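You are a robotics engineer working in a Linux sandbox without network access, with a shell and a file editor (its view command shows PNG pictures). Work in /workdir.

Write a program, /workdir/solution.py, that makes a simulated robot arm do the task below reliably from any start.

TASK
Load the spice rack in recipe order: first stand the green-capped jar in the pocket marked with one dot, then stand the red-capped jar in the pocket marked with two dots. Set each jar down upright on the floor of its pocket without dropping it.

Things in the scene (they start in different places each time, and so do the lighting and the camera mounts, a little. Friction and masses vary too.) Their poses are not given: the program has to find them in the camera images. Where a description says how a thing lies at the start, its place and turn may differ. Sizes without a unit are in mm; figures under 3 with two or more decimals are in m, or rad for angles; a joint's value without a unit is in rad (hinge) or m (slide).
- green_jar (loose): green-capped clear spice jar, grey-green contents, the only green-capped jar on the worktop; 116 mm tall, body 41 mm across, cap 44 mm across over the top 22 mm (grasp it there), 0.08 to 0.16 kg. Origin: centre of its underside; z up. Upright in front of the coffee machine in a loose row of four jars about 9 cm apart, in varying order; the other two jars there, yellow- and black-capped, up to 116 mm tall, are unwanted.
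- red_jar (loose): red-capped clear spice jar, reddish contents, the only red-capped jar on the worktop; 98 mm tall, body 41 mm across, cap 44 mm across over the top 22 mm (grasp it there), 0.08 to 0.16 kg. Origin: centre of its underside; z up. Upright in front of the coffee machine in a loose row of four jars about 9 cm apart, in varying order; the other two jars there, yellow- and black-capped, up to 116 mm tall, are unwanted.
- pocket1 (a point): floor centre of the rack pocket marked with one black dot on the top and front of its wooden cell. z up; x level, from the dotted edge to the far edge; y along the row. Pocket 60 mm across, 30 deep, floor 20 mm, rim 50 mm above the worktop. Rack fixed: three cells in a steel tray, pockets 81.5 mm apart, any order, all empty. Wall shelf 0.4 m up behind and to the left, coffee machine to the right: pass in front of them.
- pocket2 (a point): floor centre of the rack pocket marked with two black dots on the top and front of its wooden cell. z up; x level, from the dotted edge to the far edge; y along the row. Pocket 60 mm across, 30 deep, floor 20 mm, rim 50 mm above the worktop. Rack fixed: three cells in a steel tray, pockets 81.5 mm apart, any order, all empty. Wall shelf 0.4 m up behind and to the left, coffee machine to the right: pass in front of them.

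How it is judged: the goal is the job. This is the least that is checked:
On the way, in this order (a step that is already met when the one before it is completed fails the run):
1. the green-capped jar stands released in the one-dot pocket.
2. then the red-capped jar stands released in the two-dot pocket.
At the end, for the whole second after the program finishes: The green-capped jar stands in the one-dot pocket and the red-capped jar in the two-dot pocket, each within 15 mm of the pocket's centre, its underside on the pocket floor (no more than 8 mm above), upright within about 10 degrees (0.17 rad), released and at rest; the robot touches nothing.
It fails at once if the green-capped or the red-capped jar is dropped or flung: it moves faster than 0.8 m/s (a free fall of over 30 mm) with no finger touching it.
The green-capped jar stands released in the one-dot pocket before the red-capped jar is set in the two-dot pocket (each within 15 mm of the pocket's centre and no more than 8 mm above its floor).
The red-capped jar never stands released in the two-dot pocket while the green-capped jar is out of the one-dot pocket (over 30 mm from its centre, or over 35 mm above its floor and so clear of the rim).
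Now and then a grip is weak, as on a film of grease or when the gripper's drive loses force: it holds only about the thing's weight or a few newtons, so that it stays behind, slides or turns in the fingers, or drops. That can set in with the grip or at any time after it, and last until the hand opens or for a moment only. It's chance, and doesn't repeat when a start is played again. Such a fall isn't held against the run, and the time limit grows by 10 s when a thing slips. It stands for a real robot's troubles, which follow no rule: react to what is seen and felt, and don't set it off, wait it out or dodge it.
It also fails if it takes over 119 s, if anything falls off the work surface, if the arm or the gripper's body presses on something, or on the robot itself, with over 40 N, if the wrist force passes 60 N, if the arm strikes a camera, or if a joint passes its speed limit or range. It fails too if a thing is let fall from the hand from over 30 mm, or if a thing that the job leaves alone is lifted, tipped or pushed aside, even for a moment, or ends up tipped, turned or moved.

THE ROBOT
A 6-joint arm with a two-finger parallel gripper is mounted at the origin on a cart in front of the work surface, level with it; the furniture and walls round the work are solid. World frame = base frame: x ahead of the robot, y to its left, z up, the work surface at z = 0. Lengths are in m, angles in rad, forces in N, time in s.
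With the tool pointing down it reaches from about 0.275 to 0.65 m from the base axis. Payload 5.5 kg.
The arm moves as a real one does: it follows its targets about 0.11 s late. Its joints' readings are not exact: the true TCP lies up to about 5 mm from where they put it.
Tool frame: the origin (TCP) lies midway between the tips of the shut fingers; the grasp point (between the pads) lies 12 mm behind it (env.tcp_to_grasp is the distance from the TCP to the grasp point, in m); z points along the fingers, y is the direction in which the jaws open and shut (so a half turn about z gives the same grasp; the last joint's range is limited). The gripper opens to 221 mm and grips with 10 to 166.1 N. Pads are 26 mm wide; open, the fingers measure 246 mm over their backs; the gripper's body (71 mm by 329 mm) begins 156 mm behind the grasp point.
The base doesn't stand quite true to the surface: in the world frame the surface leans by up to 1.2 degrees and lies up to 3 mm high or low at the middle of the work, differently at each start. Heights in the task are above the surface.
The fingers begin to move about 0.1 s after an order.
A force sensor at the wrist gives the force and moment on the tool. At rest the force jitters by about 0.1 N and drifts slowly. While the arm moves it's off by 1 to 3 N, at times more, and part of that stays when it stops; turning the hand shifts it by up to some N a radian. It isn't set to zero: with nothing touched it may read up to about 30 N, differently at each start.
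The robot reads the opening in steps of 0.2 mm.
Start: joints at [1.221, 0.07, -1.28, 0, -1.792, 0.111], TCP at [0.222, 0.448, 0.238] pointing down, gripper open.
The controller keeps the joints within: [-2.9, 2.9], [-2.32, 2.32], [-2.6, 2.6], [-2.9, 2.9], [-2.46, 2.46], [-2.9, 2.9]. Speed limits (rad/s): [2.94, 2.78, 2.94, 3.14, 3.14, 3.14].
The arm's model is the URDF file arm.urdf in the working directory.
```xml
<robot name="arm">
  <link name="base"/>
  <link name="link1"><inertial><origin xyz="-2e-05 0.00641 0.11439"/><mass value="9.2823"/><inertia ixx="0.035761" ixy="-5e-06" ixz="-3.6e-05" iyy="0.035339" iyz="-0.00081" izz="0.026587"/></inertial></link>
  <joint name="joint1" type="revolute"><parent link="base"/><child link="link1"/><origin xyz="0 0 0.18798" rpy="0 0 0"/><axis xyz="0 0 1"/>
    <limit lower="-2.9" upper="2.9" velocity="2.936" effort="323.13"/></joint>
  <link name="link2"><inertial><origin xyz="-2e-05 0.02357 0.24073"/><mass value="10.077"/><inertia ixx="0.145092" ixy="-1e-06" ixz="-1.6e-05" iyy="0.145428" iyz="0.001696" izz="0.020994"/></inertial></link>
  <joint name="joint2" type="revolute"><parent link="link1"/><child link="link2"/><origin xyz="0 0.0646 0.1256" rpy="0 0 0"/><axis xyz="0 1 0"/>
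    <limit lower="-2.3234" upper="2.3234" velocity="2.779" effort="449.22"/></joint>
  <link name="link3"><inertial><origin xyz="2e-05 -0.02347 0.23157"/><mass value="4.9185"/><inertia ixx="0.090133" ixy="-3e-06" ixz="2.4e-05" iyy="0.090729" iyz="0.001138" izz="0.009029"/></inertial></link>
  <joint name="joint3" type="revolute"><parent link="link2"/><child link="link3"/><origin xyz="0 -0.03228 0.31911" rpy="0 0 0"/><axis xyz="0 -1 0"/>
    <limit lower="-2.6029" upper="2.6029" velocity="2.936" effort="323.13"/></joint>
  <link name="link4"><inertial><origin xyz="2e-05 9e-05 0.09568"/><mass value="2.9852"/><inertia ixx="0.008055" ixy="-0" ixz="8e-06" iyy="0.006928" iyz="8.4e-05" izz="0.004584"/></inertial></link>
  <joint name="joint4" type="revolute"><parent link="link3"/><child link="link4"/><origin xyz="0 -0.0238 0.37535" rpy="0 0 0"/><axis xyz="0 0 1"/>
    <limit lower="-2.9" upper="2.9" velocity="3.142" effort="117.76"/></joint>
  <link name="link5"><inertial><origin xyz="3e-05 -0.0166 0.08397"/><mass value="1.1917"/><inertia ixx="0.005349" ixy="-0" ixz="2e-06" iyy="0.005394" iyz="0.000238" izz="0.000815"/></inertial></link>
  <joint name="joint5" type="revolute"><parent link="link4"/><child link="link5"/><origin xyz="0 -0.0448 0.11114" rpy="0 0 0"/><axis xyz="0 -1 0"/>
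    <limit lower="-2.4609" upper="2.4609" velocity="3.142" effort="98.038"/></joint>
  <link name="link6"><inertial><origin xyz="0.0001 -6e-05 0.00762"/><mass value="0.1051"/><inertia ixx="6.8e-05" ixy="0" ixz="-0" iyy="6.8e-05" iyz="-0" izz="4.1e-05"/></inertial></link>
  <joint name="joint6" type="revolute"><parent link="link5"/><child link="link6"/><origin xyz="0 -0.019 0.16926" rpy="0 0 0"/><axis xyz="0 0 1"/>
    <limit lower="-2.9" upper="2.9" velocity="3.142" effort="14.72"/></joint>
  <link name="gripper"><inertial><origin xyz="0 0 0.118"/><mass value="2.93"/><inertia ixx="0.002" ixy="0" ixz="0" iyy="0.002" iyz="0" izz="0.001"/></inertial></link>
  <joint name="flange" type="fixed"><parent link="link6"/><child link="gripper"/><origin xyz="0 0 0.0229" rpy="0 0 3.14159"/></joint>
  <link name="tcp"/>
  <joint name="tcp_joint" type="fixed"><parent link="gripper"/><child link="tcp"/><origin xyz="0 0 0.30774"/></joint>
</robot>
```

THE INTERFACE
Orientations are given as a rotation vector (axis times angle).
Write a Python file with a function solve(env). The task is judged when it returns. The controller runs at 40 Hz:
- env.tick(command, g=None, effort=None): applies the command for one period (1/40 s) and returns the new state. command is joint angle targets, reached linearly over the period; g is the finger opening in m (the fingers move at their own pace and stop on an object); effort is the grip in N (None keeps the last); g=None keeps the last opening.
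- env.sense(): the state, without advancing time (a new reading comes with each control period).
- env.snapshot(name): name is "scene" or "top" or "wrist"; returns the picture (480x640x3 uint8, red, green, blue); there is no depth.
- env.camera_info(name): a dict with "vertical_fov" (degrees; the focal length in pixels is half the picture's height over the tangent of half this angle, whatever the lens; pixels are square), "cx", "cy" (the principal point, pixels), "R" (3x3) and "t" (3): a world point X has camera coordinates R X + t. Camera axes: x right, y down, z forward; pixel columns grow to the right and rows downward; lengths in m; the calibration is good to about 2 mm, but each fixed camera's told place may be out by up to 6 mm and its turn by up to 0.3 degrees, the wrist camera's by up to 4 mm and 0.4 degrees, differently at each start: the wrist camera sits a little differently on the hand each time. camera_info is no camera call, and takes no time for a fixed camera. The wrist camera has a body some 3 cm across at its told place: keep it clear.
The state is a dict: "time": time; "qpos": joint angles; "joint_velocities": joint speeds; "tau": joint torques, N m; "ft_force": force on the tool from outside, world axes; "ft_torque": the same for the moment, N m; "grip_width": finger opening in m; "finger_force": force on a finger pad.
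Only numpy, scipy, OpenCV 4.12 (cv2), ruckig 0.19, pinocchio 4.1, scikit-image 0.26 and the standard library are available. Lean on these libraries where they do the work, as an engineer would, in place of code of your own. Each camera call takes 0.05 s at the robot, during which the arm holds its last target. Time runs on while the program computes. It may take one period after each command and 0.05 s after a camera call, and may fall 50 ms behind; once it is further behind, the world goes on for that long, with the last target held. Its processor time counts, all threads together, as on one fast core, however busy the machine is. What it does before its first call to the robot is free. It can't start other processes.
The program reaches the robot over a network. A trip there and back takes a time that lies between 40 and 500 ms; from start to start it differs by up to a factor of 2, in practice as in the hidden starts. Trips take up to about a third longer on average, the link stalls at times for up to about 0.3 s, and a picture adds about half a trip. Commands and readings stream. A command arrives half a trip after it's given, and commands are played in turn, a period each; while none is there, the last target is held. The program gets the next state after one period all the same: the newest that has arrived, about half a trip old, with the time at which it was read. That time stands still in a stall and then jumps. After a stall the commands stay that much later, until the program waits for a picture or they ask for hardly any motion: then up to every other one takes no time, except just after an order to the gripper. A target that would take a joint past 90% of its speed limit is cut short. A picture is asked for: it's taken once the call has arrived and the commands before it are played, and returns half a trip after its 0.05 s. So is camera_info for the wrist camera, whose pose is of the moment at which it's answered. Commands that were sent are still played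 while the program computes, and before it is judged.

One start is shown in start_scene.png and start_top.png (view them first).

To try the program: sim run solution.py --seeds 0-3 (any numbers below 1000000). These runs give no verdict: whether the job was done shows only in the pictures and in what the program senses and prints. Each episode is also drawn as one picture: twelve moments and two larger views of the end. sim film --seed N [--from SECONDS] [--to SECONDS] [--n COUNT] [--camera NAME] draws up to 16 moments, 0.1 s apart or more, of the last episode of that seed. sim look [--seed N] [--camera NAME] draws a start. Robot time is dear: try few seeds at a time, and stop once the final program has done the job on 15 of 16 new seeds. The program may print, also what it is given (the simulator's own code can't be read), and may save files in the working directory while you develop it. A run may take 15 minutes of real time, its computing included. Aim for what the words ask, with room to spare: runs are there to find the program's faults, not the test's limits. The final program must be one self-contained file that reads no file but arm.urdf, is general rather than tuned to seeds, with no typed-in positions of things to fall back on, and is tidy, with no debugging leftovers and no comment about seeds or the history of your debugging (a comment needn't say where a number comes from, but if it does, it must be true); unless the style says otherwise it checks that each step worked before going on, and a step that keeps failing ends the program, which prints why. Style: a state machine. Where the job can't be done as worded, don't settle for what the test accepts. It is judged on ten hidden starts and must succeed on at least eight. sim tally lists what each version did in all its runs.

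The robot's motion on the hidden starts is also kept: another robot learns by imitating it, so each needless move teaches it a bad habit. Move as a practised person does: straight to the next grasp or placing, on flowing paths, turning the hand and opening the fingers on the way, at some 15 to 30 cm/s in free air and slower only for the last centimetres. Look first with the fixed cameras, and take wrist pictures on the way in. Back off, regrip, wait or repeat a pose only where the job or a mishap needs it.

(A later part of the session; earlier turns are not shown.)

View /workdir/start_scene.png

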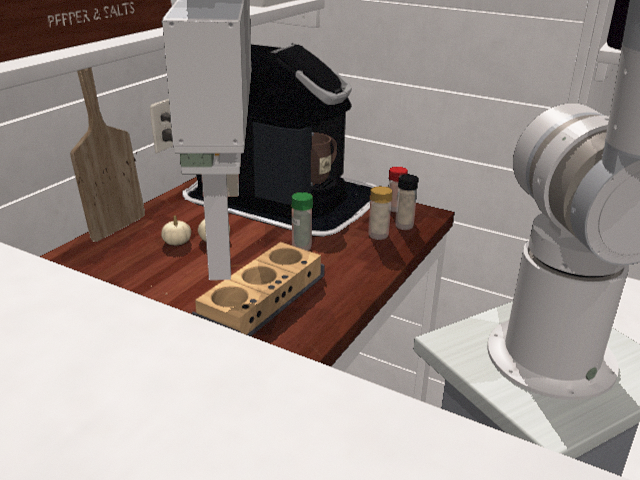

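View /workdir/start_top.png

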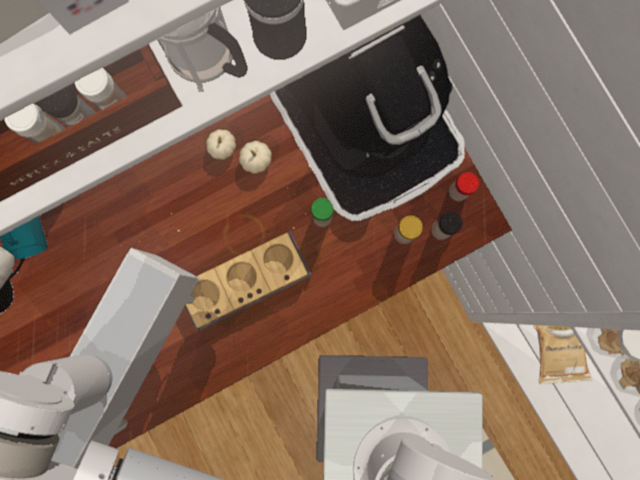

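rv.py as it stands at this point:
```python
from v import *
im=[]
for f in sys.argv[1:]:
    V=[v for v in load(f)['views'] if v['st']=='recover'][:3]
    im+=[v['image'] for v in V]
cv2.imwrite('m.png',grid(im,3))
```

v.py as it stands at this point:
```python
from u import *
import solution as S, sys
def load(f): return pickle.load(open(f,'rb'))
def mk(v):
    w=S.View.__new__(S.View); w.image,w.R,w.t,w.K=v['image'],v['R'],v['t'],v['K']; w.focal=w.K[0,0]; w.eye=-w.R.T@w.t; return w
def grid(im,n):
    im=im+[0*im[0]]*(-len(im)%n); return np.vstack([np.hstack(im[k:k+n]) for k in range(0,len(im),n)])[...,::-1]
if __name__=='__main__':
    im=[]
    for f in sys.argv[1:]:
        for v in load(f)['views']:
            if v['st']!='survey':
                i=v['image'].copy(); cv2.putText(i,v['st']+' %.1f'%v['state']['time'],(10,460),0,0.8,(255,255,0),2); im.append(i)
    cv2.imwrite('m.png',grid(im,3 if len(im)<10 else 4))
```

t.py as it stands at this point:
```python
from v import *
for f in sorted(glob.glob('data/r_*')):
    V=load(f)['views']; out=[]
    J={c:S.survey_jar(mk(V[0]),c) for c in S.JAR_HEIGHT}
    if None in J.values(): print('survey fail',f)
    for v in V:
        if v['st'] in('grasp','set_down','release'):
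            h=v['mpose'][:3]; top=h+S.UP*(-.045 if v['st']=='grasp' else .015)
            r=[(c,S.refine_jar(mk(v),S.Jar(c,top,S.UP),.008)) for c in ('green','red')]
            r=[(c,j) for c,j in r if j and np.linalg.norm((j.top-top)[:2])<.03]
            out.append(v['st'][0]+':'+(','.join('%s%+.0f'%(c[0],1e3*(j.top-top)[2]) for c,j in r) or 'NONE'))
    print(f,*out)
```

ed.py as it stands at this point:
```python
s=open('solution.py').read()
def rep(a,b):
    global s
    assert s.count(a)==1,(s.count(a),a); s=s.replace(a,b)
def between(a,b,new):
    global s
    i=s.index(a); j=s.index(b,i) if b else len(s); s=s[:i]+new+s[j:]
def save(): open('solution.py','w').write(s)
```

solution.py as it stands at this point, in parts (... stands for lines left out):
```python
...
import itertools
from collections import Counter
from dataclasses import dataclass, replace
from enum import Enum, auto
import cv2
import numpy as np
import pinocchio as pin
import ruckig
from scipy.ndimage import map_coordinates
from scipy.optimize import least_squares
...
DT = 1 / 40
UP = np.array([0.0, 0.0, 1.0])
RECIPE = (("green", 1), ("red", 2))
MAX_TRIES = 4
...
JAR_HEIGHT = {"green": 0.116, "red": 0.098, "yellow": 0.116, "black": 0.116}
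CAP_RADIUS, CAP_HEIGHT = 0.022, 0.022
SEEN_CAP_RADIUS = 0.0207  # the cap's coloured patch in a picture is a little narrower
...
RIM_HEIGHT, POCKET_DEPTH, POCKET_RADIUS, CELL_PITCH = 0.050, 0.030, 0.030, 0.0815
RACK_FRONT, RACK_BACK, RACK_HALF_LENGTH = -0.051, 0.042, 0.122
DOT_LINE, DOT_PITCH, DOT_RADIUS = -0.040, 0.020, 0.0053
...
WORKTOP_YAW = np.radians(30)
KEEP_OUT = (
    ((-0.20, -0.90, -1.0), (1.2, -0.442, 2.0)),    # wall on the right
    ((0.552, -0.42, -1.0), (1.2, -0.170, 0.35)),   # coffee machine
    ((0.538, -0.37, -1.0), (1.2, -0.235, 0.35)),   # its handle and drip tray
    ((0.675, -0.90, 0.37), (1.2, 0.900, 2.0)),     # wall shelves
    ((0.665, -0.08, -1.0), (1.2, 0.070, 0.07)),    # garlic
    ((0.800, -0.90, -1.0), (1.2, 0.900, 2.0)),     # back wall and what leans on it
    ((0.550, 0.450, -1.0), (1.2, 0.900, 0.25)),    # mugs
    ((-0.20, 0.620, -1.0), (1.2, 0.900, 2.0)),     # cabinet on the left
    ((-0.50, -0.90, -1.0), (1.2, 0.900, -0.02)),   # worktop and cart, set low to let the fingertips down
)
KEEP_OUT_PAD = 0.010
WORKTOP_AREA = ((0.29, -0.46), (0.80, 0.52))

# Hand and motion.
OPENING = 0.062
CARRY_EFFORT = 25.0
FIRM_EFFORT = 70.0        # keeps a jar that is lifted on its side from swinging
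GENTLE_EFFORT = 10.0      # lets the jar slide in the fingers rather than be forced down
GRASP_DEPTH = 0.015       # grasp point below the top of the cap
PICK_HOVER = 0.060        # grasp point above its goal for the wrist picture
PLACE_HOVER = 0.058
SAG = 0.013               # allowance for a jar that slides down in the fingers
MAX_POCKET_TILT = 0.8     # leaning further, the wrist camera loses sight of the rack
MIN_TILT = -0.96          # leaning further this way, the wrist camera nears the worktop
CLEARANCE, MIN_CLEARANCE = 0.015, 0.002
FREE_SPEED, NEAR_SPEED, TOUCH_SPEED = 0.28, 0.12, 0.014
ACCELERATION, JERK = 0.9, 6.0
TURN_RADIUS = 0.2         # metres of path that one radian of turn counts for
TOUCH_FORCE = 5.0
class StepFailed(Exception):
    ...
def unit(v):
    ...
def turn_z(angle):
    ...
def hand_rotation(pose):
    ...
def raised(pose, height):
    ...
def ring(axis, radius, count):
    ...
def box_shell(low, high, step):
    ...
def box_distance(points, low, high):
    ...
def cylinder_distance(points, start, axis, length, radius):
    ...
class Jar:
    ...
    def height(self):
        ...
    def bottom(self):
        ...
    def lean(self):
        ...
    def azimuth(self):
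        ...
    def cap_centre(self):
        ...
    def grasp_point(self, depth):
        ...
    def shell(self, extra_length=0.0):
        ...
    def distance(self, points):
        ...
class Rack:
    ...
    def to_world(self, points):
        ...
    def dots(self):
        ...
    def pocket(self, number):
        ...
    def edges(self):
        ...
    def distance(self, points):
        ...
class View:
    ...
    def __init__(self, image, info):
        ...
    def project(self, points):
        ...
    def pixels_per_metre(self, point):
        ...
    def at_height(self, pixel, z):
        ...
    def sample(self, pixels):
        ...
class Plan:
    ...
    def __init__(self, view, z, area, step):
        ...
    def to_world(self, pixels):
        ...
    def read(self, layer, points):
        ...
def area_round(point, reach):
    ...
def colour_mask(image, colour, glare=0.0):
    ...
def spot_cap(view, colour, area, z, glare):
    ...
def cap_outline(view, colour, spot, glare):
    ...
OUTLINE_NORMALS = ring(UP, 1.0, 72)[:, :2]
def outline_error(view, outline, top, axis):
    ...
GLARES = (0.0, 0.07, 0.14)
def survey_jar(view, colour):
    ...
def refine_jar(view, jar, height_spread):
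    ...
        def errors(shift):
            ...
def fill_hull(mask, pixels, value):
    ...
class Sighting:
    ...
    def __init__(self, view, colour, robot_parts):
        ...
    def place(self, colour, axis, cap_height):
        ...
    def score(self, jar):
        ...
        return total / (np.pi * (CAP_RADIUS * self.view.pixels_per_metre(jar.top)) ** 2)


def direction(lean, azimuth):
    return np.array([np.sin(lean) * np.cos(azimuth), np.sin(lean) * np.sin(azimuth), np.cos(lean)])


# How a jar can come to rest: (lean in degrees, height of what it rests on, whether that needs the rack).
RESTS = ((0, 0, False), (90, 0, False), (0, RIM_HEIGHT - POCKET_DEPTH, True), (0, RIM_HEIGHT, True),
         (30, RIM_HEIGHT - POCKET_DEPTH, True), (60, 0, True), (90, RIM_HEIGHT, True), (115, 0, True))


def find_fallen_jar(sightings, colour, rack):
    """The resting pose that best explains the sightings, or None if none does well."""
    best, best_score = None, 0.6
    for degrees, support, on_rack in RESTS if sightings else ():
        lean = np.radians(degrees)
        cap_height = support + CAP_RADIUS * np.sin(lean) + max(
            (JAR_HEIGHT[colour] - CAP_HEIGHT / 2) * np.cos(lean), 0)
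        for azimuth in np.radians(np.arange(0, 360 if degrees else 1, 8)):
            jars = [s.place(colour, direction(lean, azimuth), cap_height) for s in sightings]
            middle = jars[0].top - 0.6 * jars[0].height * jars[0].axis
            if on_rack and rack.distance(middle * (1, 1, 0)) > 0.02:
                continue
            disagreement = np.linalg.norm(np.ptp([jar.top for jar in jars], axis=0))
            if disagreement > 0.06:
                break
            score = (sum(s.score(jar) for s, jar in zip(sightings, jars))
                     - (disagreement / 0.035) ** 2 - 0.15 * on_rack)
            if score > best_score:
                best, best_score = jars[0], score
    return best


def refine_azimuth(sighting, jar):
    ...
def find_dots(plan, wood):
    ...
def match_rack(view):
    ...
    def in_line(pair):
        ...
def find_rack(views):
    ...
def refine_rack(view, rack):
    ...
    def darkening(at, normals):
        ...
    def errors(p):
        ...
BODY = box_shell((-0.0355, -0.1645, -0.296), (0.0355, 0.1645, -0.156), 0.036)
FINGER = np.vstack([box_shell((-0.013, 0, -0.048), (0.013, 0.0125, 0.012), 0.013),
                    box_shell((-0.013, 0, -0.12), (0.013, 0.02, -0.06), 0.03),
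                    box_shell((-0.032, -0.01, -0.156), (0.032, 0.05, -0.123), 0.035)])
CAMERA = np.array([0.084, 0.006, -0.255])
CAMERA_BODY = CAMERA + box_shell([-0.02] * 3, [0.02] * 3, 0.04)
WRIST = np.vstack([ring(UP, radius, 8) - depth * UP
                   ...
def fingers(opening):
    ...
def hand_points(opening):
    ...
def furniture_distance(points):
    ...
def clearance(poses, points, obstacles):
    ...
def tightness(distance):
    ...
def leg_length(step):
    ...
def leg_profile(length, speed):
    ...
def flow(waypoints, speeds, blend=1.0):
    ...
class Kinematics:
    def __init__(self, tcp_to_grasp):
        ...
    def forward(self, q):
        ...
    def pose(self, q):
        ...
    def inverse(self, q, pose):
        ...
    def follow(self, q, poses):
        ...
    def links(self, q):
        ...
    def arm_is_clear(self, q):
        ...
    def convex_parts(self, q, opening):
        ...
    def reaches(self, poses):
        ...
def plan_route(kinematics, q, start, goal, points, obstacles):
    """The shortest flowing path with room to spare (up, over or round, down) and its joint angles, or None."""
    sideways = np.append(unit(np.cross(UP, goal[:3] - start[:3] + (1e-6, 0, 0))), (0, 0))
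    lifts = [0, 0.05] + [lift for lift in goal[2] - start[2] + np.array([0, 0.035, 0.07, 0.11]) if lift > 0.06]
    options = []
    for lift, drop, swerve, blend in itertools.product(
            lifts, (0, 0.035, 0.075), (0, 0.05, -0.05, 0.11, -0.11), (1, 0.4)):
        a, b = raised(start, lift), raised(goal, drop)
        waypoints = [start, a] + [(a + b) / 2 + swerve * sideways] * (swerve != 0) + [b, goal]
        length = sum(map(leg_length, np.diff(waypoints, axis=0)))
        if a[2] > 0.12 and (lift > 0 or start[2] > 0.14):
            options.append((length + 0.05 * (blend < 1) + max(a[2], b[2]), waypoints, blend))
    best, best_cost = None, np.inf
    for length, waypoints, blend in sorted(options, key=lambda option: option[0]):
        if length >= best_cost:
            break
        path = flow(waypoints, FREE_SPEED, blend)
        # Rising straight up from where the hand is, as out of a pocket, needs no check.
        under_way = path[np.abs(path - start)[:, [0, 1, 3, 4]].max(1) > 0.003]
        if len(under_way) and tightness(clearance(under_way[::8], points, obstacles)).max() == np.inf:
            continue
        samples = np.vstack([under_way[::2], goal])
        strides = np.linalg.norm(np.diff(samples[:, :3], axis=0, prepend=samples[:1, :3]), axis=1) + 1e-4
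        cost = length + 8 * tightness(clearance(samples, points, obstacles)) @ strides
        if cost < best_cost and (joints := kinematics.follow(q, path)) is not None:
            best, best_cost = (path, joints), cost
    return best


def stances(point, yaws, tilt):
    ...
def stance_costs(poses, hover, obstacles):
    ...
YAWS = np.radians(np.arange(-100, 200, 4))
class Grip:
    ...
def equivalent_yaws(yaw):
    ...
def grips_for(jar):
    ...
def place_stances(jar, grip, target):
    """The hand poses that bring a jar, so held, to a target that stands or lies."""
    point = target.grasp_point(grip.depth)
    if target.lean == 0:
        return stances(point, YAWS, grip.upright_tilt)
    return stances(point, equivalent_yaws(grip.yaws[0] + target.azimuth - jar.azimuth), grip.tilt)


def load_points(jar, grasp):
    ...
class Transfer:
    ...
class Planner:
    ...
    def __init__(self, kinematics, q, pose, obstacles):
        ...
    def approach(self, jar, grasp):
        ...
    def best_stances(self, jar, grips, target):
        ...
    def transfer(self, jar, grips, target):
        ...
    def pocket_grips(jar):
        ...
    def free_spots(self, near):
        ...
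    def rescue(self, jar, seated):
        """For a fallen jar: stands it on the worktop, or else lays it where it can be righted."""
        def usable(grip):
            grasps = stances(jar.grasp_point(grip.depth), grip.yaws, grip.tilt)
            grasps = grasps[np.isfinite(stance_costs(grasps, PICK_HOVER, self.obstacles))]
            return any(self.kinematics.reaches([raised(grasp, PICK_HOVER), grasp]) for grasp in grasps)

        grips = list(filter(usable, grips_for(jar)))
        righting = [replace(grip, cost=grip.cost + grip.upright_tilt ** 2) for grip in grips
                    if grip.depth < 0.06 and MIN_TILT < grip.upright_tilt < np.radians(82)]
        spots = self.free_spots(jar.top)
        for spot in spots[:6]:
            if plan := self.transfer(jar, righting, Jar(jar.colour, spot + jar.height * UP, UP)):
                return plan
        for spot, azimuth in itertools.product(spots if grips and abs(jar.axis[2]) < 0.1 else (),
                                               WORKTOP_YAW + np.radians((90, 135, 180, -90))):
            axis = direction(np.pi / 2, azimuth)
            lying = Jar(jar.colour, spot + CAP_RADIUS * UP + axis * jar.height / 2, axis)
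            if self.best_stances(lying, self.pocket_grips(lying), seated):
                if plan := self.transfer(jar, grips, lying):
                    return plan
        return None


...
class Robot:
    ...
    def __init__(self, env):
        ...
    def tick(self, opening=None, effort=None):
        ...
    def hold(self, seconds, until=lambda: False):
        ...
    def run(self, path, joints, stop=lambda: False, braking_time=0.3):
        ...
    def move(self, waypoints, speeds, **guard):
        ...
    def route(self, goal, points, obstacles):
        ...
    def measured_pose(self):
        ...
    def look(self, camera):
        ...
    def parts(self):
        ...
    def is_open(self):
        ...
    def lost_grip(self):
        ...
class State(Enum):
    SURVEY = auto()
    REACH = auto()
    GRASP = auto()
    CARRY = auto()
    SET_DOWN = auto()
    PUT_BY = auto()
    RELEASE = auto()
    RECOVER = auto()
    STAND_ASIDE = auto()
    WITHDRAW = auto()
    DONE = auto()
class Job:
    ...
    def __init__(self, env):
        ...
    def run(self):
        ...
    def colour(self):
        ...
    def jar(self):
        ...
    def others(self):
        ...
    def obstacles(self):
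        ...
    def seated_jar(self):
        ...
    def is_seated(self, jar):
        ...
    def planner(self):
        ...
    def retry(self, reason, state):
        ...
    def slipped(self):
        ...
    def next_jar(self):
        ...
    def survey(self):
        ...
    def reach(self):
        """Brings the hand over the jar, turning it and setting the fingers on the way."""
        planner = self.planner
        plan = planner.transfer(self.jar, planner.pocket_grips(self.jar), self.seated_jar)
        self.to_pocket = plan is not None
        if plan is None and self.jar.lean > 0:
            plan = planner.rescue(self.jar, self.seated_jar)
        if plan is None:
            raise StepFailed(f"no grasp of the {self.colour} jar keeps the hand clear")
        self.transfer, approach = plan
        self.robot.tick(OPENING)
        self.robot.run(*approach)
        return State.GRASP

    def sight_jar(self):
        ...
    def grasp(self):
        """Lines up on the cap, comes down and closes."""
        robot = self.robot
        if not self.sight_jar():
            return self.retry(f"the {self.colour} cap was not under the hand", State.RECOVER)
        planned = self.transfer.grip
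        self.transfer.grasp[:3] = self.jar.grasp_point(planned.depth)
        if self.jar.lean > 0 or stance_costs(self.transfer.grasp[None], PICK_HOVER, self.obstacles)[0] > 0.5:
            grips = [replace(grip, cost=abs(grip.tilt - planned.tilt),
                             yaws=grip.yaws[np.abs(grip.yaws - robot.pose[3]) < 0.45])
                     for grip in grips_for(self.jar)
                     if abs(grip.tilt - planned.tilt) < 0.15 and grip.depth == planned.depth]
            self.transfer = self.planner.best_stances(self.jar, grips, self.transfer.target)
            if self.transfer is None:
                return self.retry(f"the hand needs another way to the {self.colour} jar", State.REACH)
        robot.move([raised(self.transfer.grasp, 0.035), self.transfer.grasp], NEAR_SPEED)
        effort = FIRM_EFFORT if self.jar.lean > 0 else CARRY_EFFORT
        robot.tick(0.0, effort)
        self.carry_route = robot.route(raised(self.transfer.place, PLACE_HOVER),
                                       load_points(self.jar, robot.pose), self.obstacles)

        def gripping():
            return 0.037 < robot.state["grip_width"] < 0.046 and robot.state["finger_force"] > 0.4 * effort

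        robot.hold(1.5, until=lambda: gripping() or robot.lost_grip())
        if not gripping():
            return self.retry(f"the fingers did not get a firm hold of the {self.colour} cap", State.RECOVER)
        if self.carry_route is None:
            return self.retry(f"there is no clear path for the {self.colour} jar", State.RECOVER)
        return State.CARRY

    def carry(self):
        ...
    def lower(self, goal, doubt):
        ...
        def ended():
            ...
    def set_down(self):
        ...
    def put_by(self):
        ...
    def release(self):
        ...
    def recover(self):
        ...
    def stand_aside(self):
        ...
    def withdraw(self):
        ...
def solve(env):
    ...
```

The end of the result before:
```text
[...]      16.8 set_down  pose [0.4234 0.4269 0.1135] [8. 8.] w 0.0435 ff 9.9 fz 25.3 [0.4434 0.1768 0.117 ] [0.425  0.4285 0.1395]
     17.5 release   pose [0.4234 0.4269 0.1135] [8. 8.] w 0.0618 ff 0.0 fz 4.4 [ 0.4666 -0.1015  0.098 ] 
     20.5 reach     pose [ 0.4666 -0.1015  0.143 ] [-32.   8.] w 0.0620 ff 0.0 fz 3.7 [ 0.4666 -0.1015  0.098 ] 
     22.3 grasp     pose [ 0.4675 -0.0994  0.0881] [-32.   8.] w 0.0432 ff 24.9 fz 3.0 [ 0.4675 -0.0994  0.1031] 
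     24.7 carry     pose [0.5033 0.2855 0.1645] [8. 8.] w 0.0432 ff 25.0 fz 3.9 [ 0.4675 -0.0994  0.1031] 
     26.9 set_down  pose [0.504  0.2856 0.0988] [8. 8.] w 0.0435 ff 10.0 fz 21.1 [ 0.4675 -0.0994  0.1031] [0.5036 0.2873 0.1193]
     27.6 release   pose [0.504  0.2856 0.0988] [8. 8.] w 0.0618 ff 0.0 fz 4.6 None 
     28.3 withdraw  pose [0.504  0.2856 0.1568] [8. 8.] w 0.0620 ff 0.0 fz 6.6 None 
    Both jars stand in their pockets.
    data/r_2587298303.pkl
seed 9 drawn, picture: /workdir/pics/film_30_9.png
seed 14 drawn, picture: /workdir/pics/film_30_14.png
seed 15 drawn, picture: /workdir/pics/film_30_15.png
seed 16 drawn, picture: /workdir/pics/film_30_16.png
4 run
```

```bash
cd /workdir; python rv.py data/r_99664112.pkl; cat > t.py <<'E'
from v import *
L=load('data/r_99664112.pkl'); V=[mk(v) for v in L['views']]; k=S.Kinematics(.0115)
rack=S.find_rack(V[:2]); rack=S.refine_rack(V[1],rack) or rack
obs=[rack]+[S.survey_jar(V[0],c) for c in ('red','yellow','black')]
jar=S.Jar('green',np.array([.3326,.4568,.022]),S.direction(np.pi/2,np.radians(48)))
print(rack.distance(jar.shell()).min())
for g in S.grips_for(jar):
    st=S.stances(jar.grasp_point(g.depth),g.yaws,g.tilt)
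    print(round(np.degrees(g.tilt)),round(g.depth,3),np.degrees(g.yaws).round(),(1e3*S.clearance(st,S.hand_points(.062),obs)).round(),[k.reaches([S.raised(s,.06),s]) for s in st]) if abs(g.tilt)<.5 else 0
E
python t.py
```

View /workdir/m.png

```text
0.0
27 0.015 [48.] [0.] [True]
27 0.05 [48.] [0.] [True]
27 0.096 [48.] [0.] [False]
18 0.015 [48.] [0.] [True]
18 0.05 [48.] [0.] [True]
18 0.096 [48.] [0.] [True]
9 0.015 [48.] [0.] [True]
9 0.05 [48.] [0.] [True]
9 0.096 [48.] [0.] [True]
0 0.015 [48.] [0.] [True]
0 0.05 [48.] [0.] [True]
0 0.096 [48.] [0.] [True]
-9 0.015 [48.] [0.] [True]
-9 0.05 [48.] [0.] [True]
-9 0.096 [48.] [0.] [True]
-18 0.015 [48.] [-10.] [False]
-18 0.05 [48.] [-10.] [True]
-18 0.096 [48.] [0.] [True]
-27 0.015 [48.] [-10.] [False]
-27 0.05 [48.] [-10.] [False]
-27 0.096 [48.] [-10.] [False]
-27 0.015 [-132.] [0.] [False]
-27 0.05 [-132.] [0.] [False]
-27 0.096 [-132.] [0.] [False]
-18 0.015 [-132.] [0.] [False]
-18 0.05 [-132.] [0.] [False]
-18 0.096 [-132.] [0.] [False]
-9 0.015 [-132.] [0.] [False]
-9 0.05 [-132.] [0.] [False]
-9 0.096 [-132.] [0.] [False]
0 0.015 [-132.] [0.] [False]
0 0.05 [-132.] [0.] [False]
0 0.096 [-132.] [0.] [False]
9 0.015 [-132.] [0.] [False]
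9 0.05 [-132.] [0.] [False]
9 0.096 [-132.] [0.] [False]
18 0.015 [-132.] [-10.] [False]
18 0.05 [-132.] [-10.] [False]
18 0.096 [-132.] [0.] [False]
27 0.015 [-132.] [-10.] [False]
27 0.05 [-132.] [-10.] [False]
27 0.096 [-132.] [-10.] [False]
```

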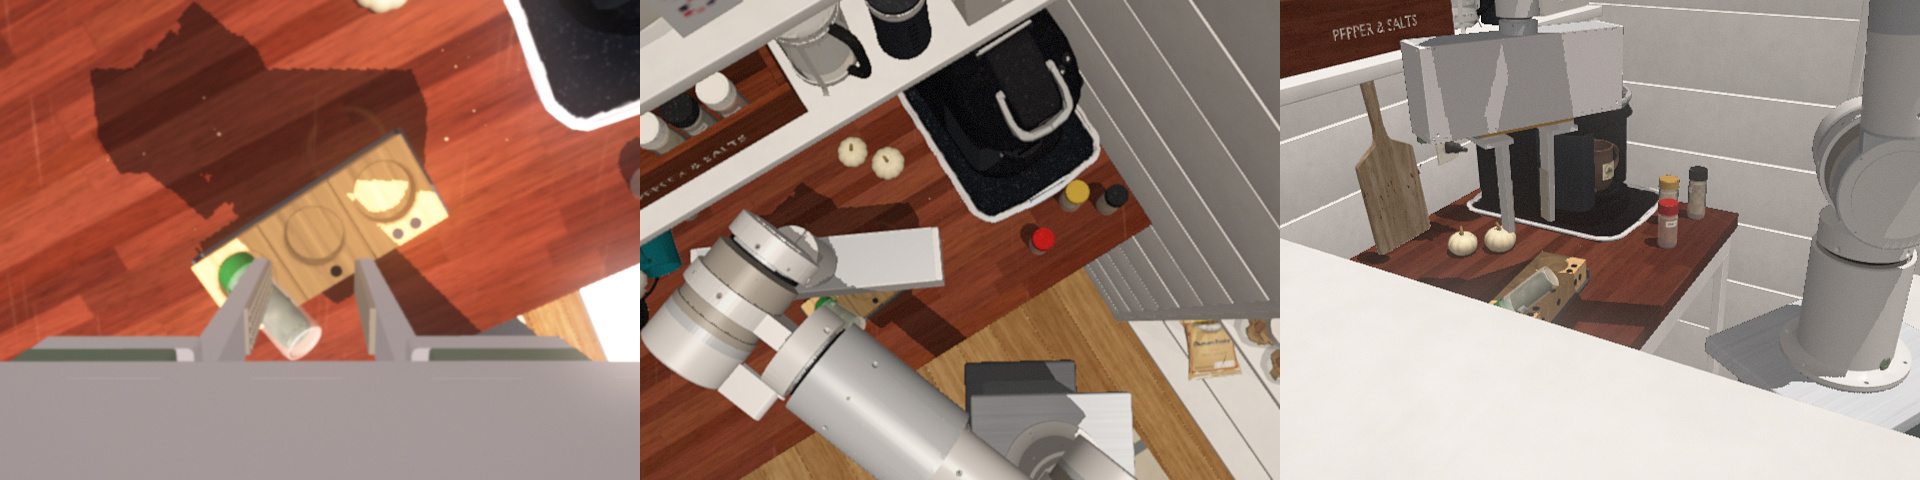

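```bash
cd /workdir; python - <<'E'
from ed import *
between("# How a jar can come","def find_fallen",'''# How a jar can come to rest: (lean in degrees, height of what its low end rests on, whether on the rack).
RESTS = ((0, 0, False), (90, 0, False), (0, 0.02, True), (0, 0.05, True), (30, 0.02, True),
         (55, 0.03, True), (60, 0, True), (90, 0.05, True), (115, 0, True), (120, 0.035, True), (150, 0.03, True))


''')
rep("""            middle = jars[0].top - 0.6 * jars[0].height * jars[0].axis
            if on_rack and rack.distance(middle * (1, 1, 0)) > 0.02:
                continue
""","""            footprint = np.linspace(jars[0].top, jars[0].bottom, 5) * (1, 1, 0)
            if on_rack != (rack.distance(footprint).min() == 0):
                continue
""")
rep("""    return stances(point, equivalent_yaws(grip.yaws[0] + target.azimuth - jar.azimuth), grip.tilt)""",
"""    tilt = grip.upright_tilt + (grip.tilt - grip.upright_tilt) * target.lean / jar.lean
    return stances(point, equivalent_yaws(grip.yaws[0] + target.azimuth - jar.azimuth), tilt)""")
rep("spots if grips and abs(jar.axis[2]) < 0.1 else (),\n                                               WORKTOP_YAW","spots if grips else (), WORKTOP_YAW")
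rep("""        if plan is None:
            raise StepFailed(f"no grasp of the {self.colour} jar keeps the hand clear")
""","""        if plan is None:
            return self.retry(f"no grasp of the {self.colour} jar keeps the hand clear", State.STAND_ASIDE)
""")
rep("""        cost = length + 8 * tightness(clearance(samples, points, obstacles)) @ strides
""","""        near_edge = np.maximum(EDGE_ZONE - (samples[:, :3] @ turn_z(WORKTOP_YAW))[:, 0], 0)
        cost = length + (8 * tightness(clearance(samples, points, obstacles)) + 8 * near_edge) @ strides
""")
rep("WORKTOP_AREA = (","EDGE_ZONE = 0.40          # paths keep behind this, away from the worktop's front edge, if they can\nWORKTOP_AREA = (")
rep("""        robot.move([raised(self.transfer.grasp, 0.035), self.transfer.grasp], NEAR_SPEED)
        effort = FIRM_EFFORT if self.jar.lean > 0 else CARRY_EFFORT
""","""        speed, effort = (NEAR_SPEED / 2, FIRM_EFFORT) if self.jar.lean > 0 else (NEAR_SPEED, CARRY_EFFORT)
        robot.move([raised(self.transfer.grasp, 0.035), self.transfer.grasp], speed)
""")
save()
E
cat > tip.py <<'E'


_carry = Job.carry
_done = []
def _inj(self):
    if _done or self.colour != COL: return _carry(self)
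    _done.append(1)
    r = self.robot; rng = np.random.default_rng(int(abs(r.pose[0]) * 1e6) // 100)
    pts = load_points(self.jar, r.pose); spots = self.planner.free_spots(self.jar.top)
    for _ in range(300):
        sp = spots[rng.integers(len(spots))]; sg = rng.choice([-1, 1])
        g = np.append(sp + (self.jar.height * .85 + .006) * UP, (rng.uniform(-1.5, 3), r.pose[4] + sg * .55))
        ax = direction(np.pi / 2, g[3] + np.pi * (sg > 0)); sh = Jar(COL, sp + .14 * ax + .022 * UP, ax).shell()
        if min(o.distance(sh).min() for o in self.obstacles) < .025 or (sh @ turn_z(WORKTOP_YAW))[:, 0].min() < .35: continue
        if clearance(g[None], hand_points(.12), self.obstacles)[0] < .01: continue
        rt = r.route(raised(g, .06), pts, self.obstacles)
        if rt and r.kinematics.follow(rt[1][-1], g[None]) is not None: break
    r.run(*rt); r.move([g], .1); r.hold(.3); r.tick(.06); r.hold(.8); r.move([raised(g, .09)], .2)
    print('TIPPED', g.round(2))
    return State.RECOVER
Job.carry = _inj
_ffj = find_fallen_jar
def find_fallen_jar(s, c, r):
    j = _ffj(s, c, r); print('   fallen', len(s), j and (j.top.round(3), np.degrees([j.lean, j.azimuth]).round())); return j
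E
(cat solution.py wrap.py tip.py; echo "COL='green'") > devtip.py; sim run devtip.py --seeds 18-19 > o1; (cat solution.py wrap.py tip.py; echo "COL='red'") > devtip.py; sim run devtip.py --seeds 20-21 >> o1; cut -c1-135 o1
```

```text
seed 18: ran (46.37 s, 0.92 s of it while the program computed)
  peaks (forces smoothed over 0.04 s; joint_speed as a share of its limit): {'wrist_N': 48.72, 'joint_speed': 0.41}
  printed:
      1.3 survey    pose [0.2222 0.4476 0.2494] [64. -0.] w 0.2211 ff 0.0 fz 0.5 [ 0.4356 -0.0025  0.116 ] 
      3.9 reach     pose [ 0.4356 -0.0025  0.161 ] [24. -0.] w 0.0620 ff 0.0 fz 1.2 [ 0.4356 -0.0025  0.116 ] 
      6.2 grasp     pose [ 0.4298 -0.008   0.1088] [24. -0.] w 0.0432 ff 25.0 fz 10.7 [ 0.4298 -0.008   0.1238] 
    TIPPED [ 0.27  0.29  0.1   1.59 -0.55]
       fallen 2 (array([0.289, 0.384, 0.022]), array([90., 80.]))
     13.4 recover   pose [0.2691 0.2939 0.1946] [ 91. -32.] w 0.0620 ff 0.0 fz 0.6 [0.2891 0.3842 0.022 ] 
     15.8 reach     pose [0.2724 0.2897 0.087 ] [80. -0.] w 0.0620 ff 0.0 fz 0.1 [0.2891 0.3842 0.022 ] 
     18.4 grasp     pose [0.2734 0.2908 0.0212] [82.  0.] w 0.0402 ff 70.0 fz 0.4 [0.2867 0.3859 0.0162] 
     20.5 carry     pose [0.2608 0.362  0.085 ] [165.   0.] w 0.0402 ff 70.0 fz -0.5 [0.2867 0.3859 0.0162] 
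     24.1 put_by    pose [0.2608 0.362  0.0152] [165.   0.] w 0.0557 ff 0.0 fz 0.6 [0.1681 0.3869 0.022 ] 
     26.1 reach     pose [0.1826 0.383  0.087 ] [165. -45.] w 0.0620 ff 0.0 fz 0.8 [0.1681 0.3869 0.022 ] 
     28.5 grasp     pose [0.1838 0.3854 0.0312] [165. -45.] w 0.0428 ff 70.1 fz 1.3 [0.1693 0.3893 0.0262] 
     32.2 carry     pose [0.4523 0.1944 0.1849] [64. 45.] w 0.0428 ff 70.0 fz 0.9 [0.1693 0.3893 0.0262] 
     34.4 set_down  pose [0.4506 0.1971 0.1171] [64. 45.] w 0.0435 ff 10.0 fz 16.6 [0.1693 0.3893 0.0262] [0.4532 0.201  0.1398]
     35.2 release   pose [0.4506 0.1971 0.1171] [64. 45.] w 0.0620 ff 0.0 fz 0.6 [0.4587 0.0618 0.098 ] 
     37.0 reach     pose [0.4587 0.0618 0.143 ] [52.  4.] w 0.0620 ff 0.0 fz 2.1 [0.4587 0.0618 0.098 ] 
     39.1 grasp     pose [0.4581 0.0619 0.0921] [52.  4.] w 0.0435 ff 24.9 fz -0.1 [0.4581 0.0619 0.1071] 
     41.1 carry     pose [0.3841 0.3486 0.1648] [52.  4.] w 0.0435 ff 25.0 fz -1.0 [0.4581 0.0619 0.1071] 
     43.2 set_down  pose [0.3845 0.3422 0.103 ] [52.  4.] w 0.0435 ff 10.0 fz 19.2 [0.4581 0.0619 0.1071] [0.3842 0.3434 0.1211]
     44.0 release   pose [0.3845 0.3422 0.103 ] [52.  4.] w 0.0620 ff 0.0 fz 0.5 None 
     44.8 withdraw  pose [0.3845 0.3422 0.161 ] [52.  4.] w 0.0620 ff 0.0 fz -1.0 None 
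    Both jars stand in their pockets.
    data/r_2530395958.pkl
seed 19: ran (44.31 s, 1.08 s of it while the program computed)
  peaks (forces smoothed over 0.04 s; joint_speed as a share of its limit): {'wrist_N': 22.6, 'joint_speed': 0.6}
  printed:
      1.0 survey    pose [0.2222 0.4476 0.2494] [64. -0.] w 0.2211 ff 0.0 fz 8.1 [ 0.4421 -0.0057  0.116 ] 
      3.5 reach     pose [ 0.4421 -0.0057  0.161 ] [56.  8.] w 0.0620 ff 0.0 fz 9.0 [ 0.4421 -0.0057  0.116 ] 
      5.4 grasp     pose [ 0.4343 -0.0096  0.1032] [56.  8.] w 0.0435 ff 25.0 fz 9.6 [ 0.4343 -0.0096  0.1182] 
    TIPPED [0.13 0.53 0.1  2.16 0.69]
       fallen 0 None
    Trouble: the green jar is not in sight.
     12.6 recover   pose [0.1341 0.5277 0.1946] [124.  40.] w 0.0620 ff 0.0 fz 8.4 [ 0.4343 -0.0096  0.1182] 
     14.9 stand_aside pose [0.2222 0.4476 0.2494] [64. -0.] w 0.0620 ff 0.0 fz 9.5 [ 0.4343 -0.0096  0.1182] 
       fallen 2 (array([0.17 , 0.47 , 0.022]), array([ 90., -56.]))
     16.0 recover   pose [0.2222 0.4476 0.2494] [64. -0.] w 0.0620 ff 0.0 fz 7.8 [0.1703 0.47   0.022 ] 
     18.8 reach     pose [0.1619 0.4825 0.087 ] [124.  45.] w 0.0620 ff 0.0 fz 7.2 [0.1703 0.47   0.022 ] 
     21.0 grasp     pose [0.1606 0.4834 0.0291] [122.  45.] w 0.0430 ff 70.2 fz 8.9 [0.1685 0.4707 0.0241] 
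     24.1 carry     pose [0.4227 0.3912 0.1769] [148. -45.] w 0.0428 ff 70.0 fz 6.3 [0.1685 0.4707 0.0241] 
     25.9 set_down  pose [0.4243 0.3926 0.1169] [148. -45.] w 0.0435 ff 10.0 fz 26.6 [0.1685 0.4707 0.0241] [0.4271 0.3878 0.1353]
     26.6 release   pose [0.4243 0.3926 0.1169] [148. -45.] w 0.0618 ff 0.0 fz 7.6 [ 0.5455 -0.0701  0.098 ] 
    Trouble: no grasp of the red jar keeps the hand clear.
     26.6 reach     pose [0.4243 0.3926 0.1169] [148. -45.] w 0.0618 ff 0.0 fz 7.6 [ 0.5455 -0.0701  0.098 ] 
     29.8 stand_aside pose [0.2222 0.4476 0.2494] [64. -0.] w 0.0620 ff 0.0 fz 7.7 [ 0.5455 -0.0701  0.098 ] 
       fallen 2 (array([ 0.553, -0.066,  0.098]), array([0., 0.]))
     30.8 recover   pose [0.2222 0.4476 0.2494] [64. -0.] w 0.0620 ff 0.0 fz 8.1 [ 0.5532 -0.0659  0.098 ] 
     34.7 reach     pose [ 0.5532 -0.0659  0.143 ] [-16.  32.] w 0.0620 ff 0.0 fz 8.3 [ 0.5532 -0.0659  0.098 ] 
     36.6 grasp     pose [ 0.5456 -0.0708  0.0839] [-20.  32.] w 0.0435 ff 24.9 fz 8.4 [ 0.5456 -0.0708  0.0989] 
     38.6 carry     pose [0.4937 0.239  0.1603] [-20.  32.] w 0.0435 ff 25.0 fz 7.2 [ 0.5456 -0.0708  0.0989] 
    Trouble: too little of the rack was in sight.
     39.6 set_down  pose [0.4937 0.239  0.1903] [-20.  32.] w 0.0435 ff 25.0 fz 5.2 [ 0.5456 -0.0708  0.0989] [0.4937 0.239  0.1173]
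    Trouble: too little of the rack was in sight.
     40.7 set_down  pose [0.4937 0.239  0.2203] [-20.  32.] w 0.0435 ff 25.0 fz 4.6 [ 0.5456 -0.0708  0.0989] [0.4937 0.239  0.1173]
    Trouble: too little of the rack was in sight.
     41.7 set_down  pose [0.4937 0.239  0.2503] [-20.  32.] w 0.0435 ff 25.0 fz 3.0 [ 0.5456 -0.0708  0.0989] [0.4937 0.239  0.1173]
    Trouble: too little of the rack was in sight.
    Giving up: too little of the rack was in sight, 4 times.
    data/r_161876822.pkl
seed 18 drawn, picture: /workdir/pics/film_32_18.png
seed 19 drawn, picture: /workdir/pics/film_32_19.png
2 run
seed 20: ran (54.74 s, 1.21 s of it while the program computed)
  peaks (forces smoothed over 0.04 s; joint_speed as a share of its limit): {'wrist_N': 20.95, 'joint_speed': 0.59}
  printed:
      1.1 survey    pose [0.2222 0.4476 0.2494] [64. -0.] w 0.2211 ff 0.0 fz 1.6 [0.4575 0.0355 0.116 ] 
      3.5 reach     pose [0.4575 0.0355 0.161 ] [52. -0.] w 0.0620 ff 0.0 fz 1.1 [0.4575 0.0355 0.116 ] 
      5.6 grasp     pose [0.4549 0.0451 0.1087] [52.  0.] w 0.0435 ff 25.0 fz 5.1 [0.4549 0.0451 0.1237] 
      7.8 carry     pose [0.4301 0.3381 0.1816] [52.  0.] w 0.0435 ff 25.0 fz 0.3 [0.4549 0.0451 0.1237] 
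     10.0 set_down  pose [0.4321 0.3384 0.1189] [52.  0.] w 0.0437 ff 10.0 fz 23.8 [0.4549 0.0451 0.1237] [0.4304 0.3385 0.1365]
     10.7 release   pose [0.4321 0.3384 0.1189] [52.  0.] w 0.0620 ff 0.0 fz 1.5 [ 0.5271 -0.024   0.098 ] 
     13.4 reach     pose [ 0.5271 -0.024   0.143 ] [-8. 16.] w 0.0620 ff 0.0 fz 2.9 [ 0.5271 -0.024   0.098 ] 
     15.5 grasp     pose [ 0.5256 -0.0242  0.0899] [-8. 16.] w 0.0435 ff 24.9 fz 3.1 [ 0.5256 -0.0242  0.1049] 
    TIPPED [0.24 0.59 0.09 0.55 0.83]
       fallen 1 (array([0.18 , 0.541, 0.022]), array([  90., -144.]))
     23.1 recover   pose [0.238  0.5877 0.1793] [32. 48.] w 0.0620 ff 0.0 fz 3.0 [0.1802 0.5412 0.022 ] 
     25.1 reach     pose [0.1924 0.55   0.087 ] [36. 54.] w 0.0620 ff 0.0 fz 2.3 [0.1802 0.5412 0.022 ] 
    Trouble: the red cap was not under the hand.
     25.7 grasp     pose [0.1924 0.55   0.087 ] [36. 54.] w 0.0620 ff 0.0 fz 2.8 [0.1802 0.5412 0.022 ] 
       fallen 2 None
    Trouble: the red jar is not in sight.
     26.7 recover   pose [0.1924 0.55   0.087 ] [36. 54.] w 0.0620 ff 0.0 fz 3.4 [0.1802 0.5412 0.022 ] 
     30.0 stand_aside pose [0.2222 0.4476 0.2494] [64. -0.] w 0.0620 ff 0.0 fz 2.8 [0.1802 0.5412 0.022 ] 
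       fallen 1 (array([0.174, 0.545, 0.022]), array([  90., -144.]))
     31.0 recover   pose [0.2222 0.4476 0.2494] [64. -0.] w 0.0620 ff 0.0 fz 1.5 [0.1741 0.5452 0.022 ] 
     34.1 reach     pose [0.1863 0.5541 0.087 ] [36. 54.] w 0.0620 ff 0.0 fz 2.8 [0.1741 0.5452 0.022 ] 
    Trouble: the red cap was not under the hand.
     34.9 grasp     pose [0.1863 0.5541 0.087 ] [36. 54.] w 0.0620 ff 0.0 fz 3.4 [0.1741 0.5452 0.022 ] 
       fallen 1 (array([0.385, 1.064, 0.022]), array([ 90., -32.]))
     36.0 recover   pose [0.1863 0.5541 0.087 ] [36. 54.] w 0.0620 ff 0.0 fz 3.3 [0.3849 1.0644 0.022 ] 
    Trouble: no grasp of the red jar keeps the hand clear.
     36.0 reach     pose [0.1863 0.5541 0.087 ] [36. 54.] w 0.0620 ff 0.0 fz 3.3 [0.3849 1.0644 0.022 ] 
     39.2 stand_aside pose [0.2222 0.4476 0.2494] [64. -0.] w 0.0620 ff 0.0 fz 2.9 [0.3849 1.0644 0.022 ] 
       fallen 1 (array([0.174, 0.545, 0.022]), array([  90., -144.]))
     40.3 recover   pose [0.2222 0.4476 0.2494] [64. -0.] w 0.0620 ff 0.0 fz 1.5 [0.1742 0.5454 0.022 ] 
     43.5 reach     pose [0.1864 0.5543 0.087 ] [36. 54.] w 0.0620 ff 0.0 fz 2.5 [0.1742 0.5454 0.022 ] 
    Trouble: the red cap was not under the hand.
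     44.1 grasp     pose [0.1864 0.5543 0.087 ] [36. 54.] w 0.0620 ff 0.0 fz 3.9 [0.1742 0.5454 0.022 ] 
       fallen 1 (array([0.387, 1.068, 0.022]), array([ 90., -32.]))
     45.2 recover   pose [0.1864 0.5543 0.087 ] [36. 54.] w 0.0620 ff 0.0 fz 3.4 [0.3868 1.0681 0.022 ] 
    Trouble: no grasp of the red jar keeps the hand clear.
     45.2 reach     pose [0.1864 0.5543 0.087 ] [36. 54.] w 0.0620 ff 0.0 fz 3.4 [0.3868 1.0681 0.022 ] 
     48.4 stand_aside pose [0.2222 0.4476 0.2494] [64. -0.] w 0.0620 ff 0.0 fz 2.9 [0.3868 1.0681 0.022 ] 
       fallen 1 (array([0.174, 0.545, 0.022]), array([  90., -144.]))
     49.5 recover   pose [0.2222 0.4476 0.2494] [64. -0.] w 0.0620 ff 0.0 fz 1.6 [0.1742 0.5455 0.022 ] 
     52.7 reach     pose [0.1863 0.5543 0.087 ] [36. 54.] w 0.0620 ff 0.0 fz 2.9 [0.1742 0.5455 0.022 ] 
    Trouble: the red cap was not under the hand.
    Giving up: the red cap was not under the hand, 4 times.
    data/r_3301006280.pkl
seed 21: ran (47.1 s, 1.03 s of it while the program computed)
  peaks (forces smoothed over 0.04 s; joint_speed as a share of its limit): {'wrist_N': 20.72, 'joint_speed': 0.59}
  printed:
      1.0 survey    pose [0.2222 0.4476 0.2494] [64. -0.] w 0.2211 ff 0.0 fz -0.6 [0.5132 0.0192 0.116 ] 
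      3.6 reach     pose [0.5132 0.0192 0.161 ] [36. 12.] w 0.0620 ff 0.0 fz -1.3 [0.5132 0.0192 0.116 ] 
      5.6 grasp     pose [0.5061 0.0186 0.1043] [36. 12.] w 0.0432 ff 24.8 fz 0.8 [0.5061 0.0186 0.1193] 
      7.9 carry     pose [0.471  0.3228 0.1781] [36. 12.] w 0.0435 ff 25.0 fz 1.1 [0.5061 0.0186 0.1193] 
     10.1 set_down  pose [0.4715 0.3261 0.1179] [36. 12.] w 0.0435 ff 10.0 fz 16.7 [0.5061 0.0186 0.1193] [0.4706 0.3248 0.1357]
     10.8 release   pose [0.4715 0.3261 0.1179] [36. 12.] w 0.0618 ff 0.0 fz -0.1 [ 0.5004 -0.1117  0.098 ] 
     13.8 reach     pose [ 0.5004 -0.1117  0.143 ] [-40.  28.] w 0.0620 ff 0.0 fz -1.4 [ 0.5004 -0.1117  0.098 ] 
     15.8 grasp     pose [ 0.4991 -0.116   0.0879] [-40.  28.] w 0.0435 ff 25.0 fz 1.5 [ 0.4991 -0.116   0.1029] 
    TIPPED [ 0.18  0.45  0.09  1.42 -0.06]
       fallen 1 (array([0.184, 0.518, 0.022]), array([90., 88.]))
     23.4 recover   pose [0.1791 0.4498 0.1793] [81. -4.] w 0.0620 ff 0.0 fz -0.5 [0.1837 0.5177 0.022 ] 
     25.4 reach     pose [0.1832 0.5027 0.087 ] [ 88. -18.] w 0.0620 ff 0.0 fz -1.7 [0.1837 0.5177 0.022 ] 
     27.6 grasp     pose [0.1834 0.5056 0.0352] [ 86. -18.] w 0.0430 ff 68.7 fz -0.4 [0.1845 0.5205 0.0302] 
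     30.9 carry     pose [0.1861 0.5577 0.141 ] [96. 72.] w 0.0428 ff 69.9 fz 0.2 [0.1845 0.5205 0.0302] 
     33.5 put_by    pose [0.1861 0.5577 0.0847] [96. 72.] w 0.0576 ff 0.0 fz 1.4 [0.1861 0.5577 0.098 ] 
     38.1 reach     pose [0.1861 0.5577 0.143 ] [56.  8.] w 0.0620 ff 0.0 fz -0.8 [0.1861 0.5577 0.098 ] 
     40.0 grasp     pose [0.1881 0.5639 0.0859] [56.  8.] w 0.0432 ff 25.0 fz 0.1 [0.1881 0.5639 0.1009] 
     42.0 carry     pose [0.4359 0.3986 0.1607] [56.  8.] w 0.0432 ff 25.0 fz -1.8 [0.1881 0.5639 0.1009] 
     44.1 set_down  pose [0.4326 0.3965 0.0962] [56.  8.] w 0.0435 ff 9.9 fz 19.1 [0.1881 0.5639 0.1009] [0.4346 0.3977 0.1183]
     44.8 release   pose [0.4326 0.3965 0.0962] [56.  8.] w 0.0618 ff 0.0 fz -0.3 None 
     45.5 withdraw  pose [0.4326 0.3965 0.1542] [56.  8.] w 0.0620 ff 0.0 fz 0.8 None 
    Both jars stand in their pockets.
    data/r_3272375755.pkl
seed 20 drawn, picture: /workdir/pics/film_34_20.png
seed 21 drawn, picture: /workdir/pics/film_34_21.png
2 run
```

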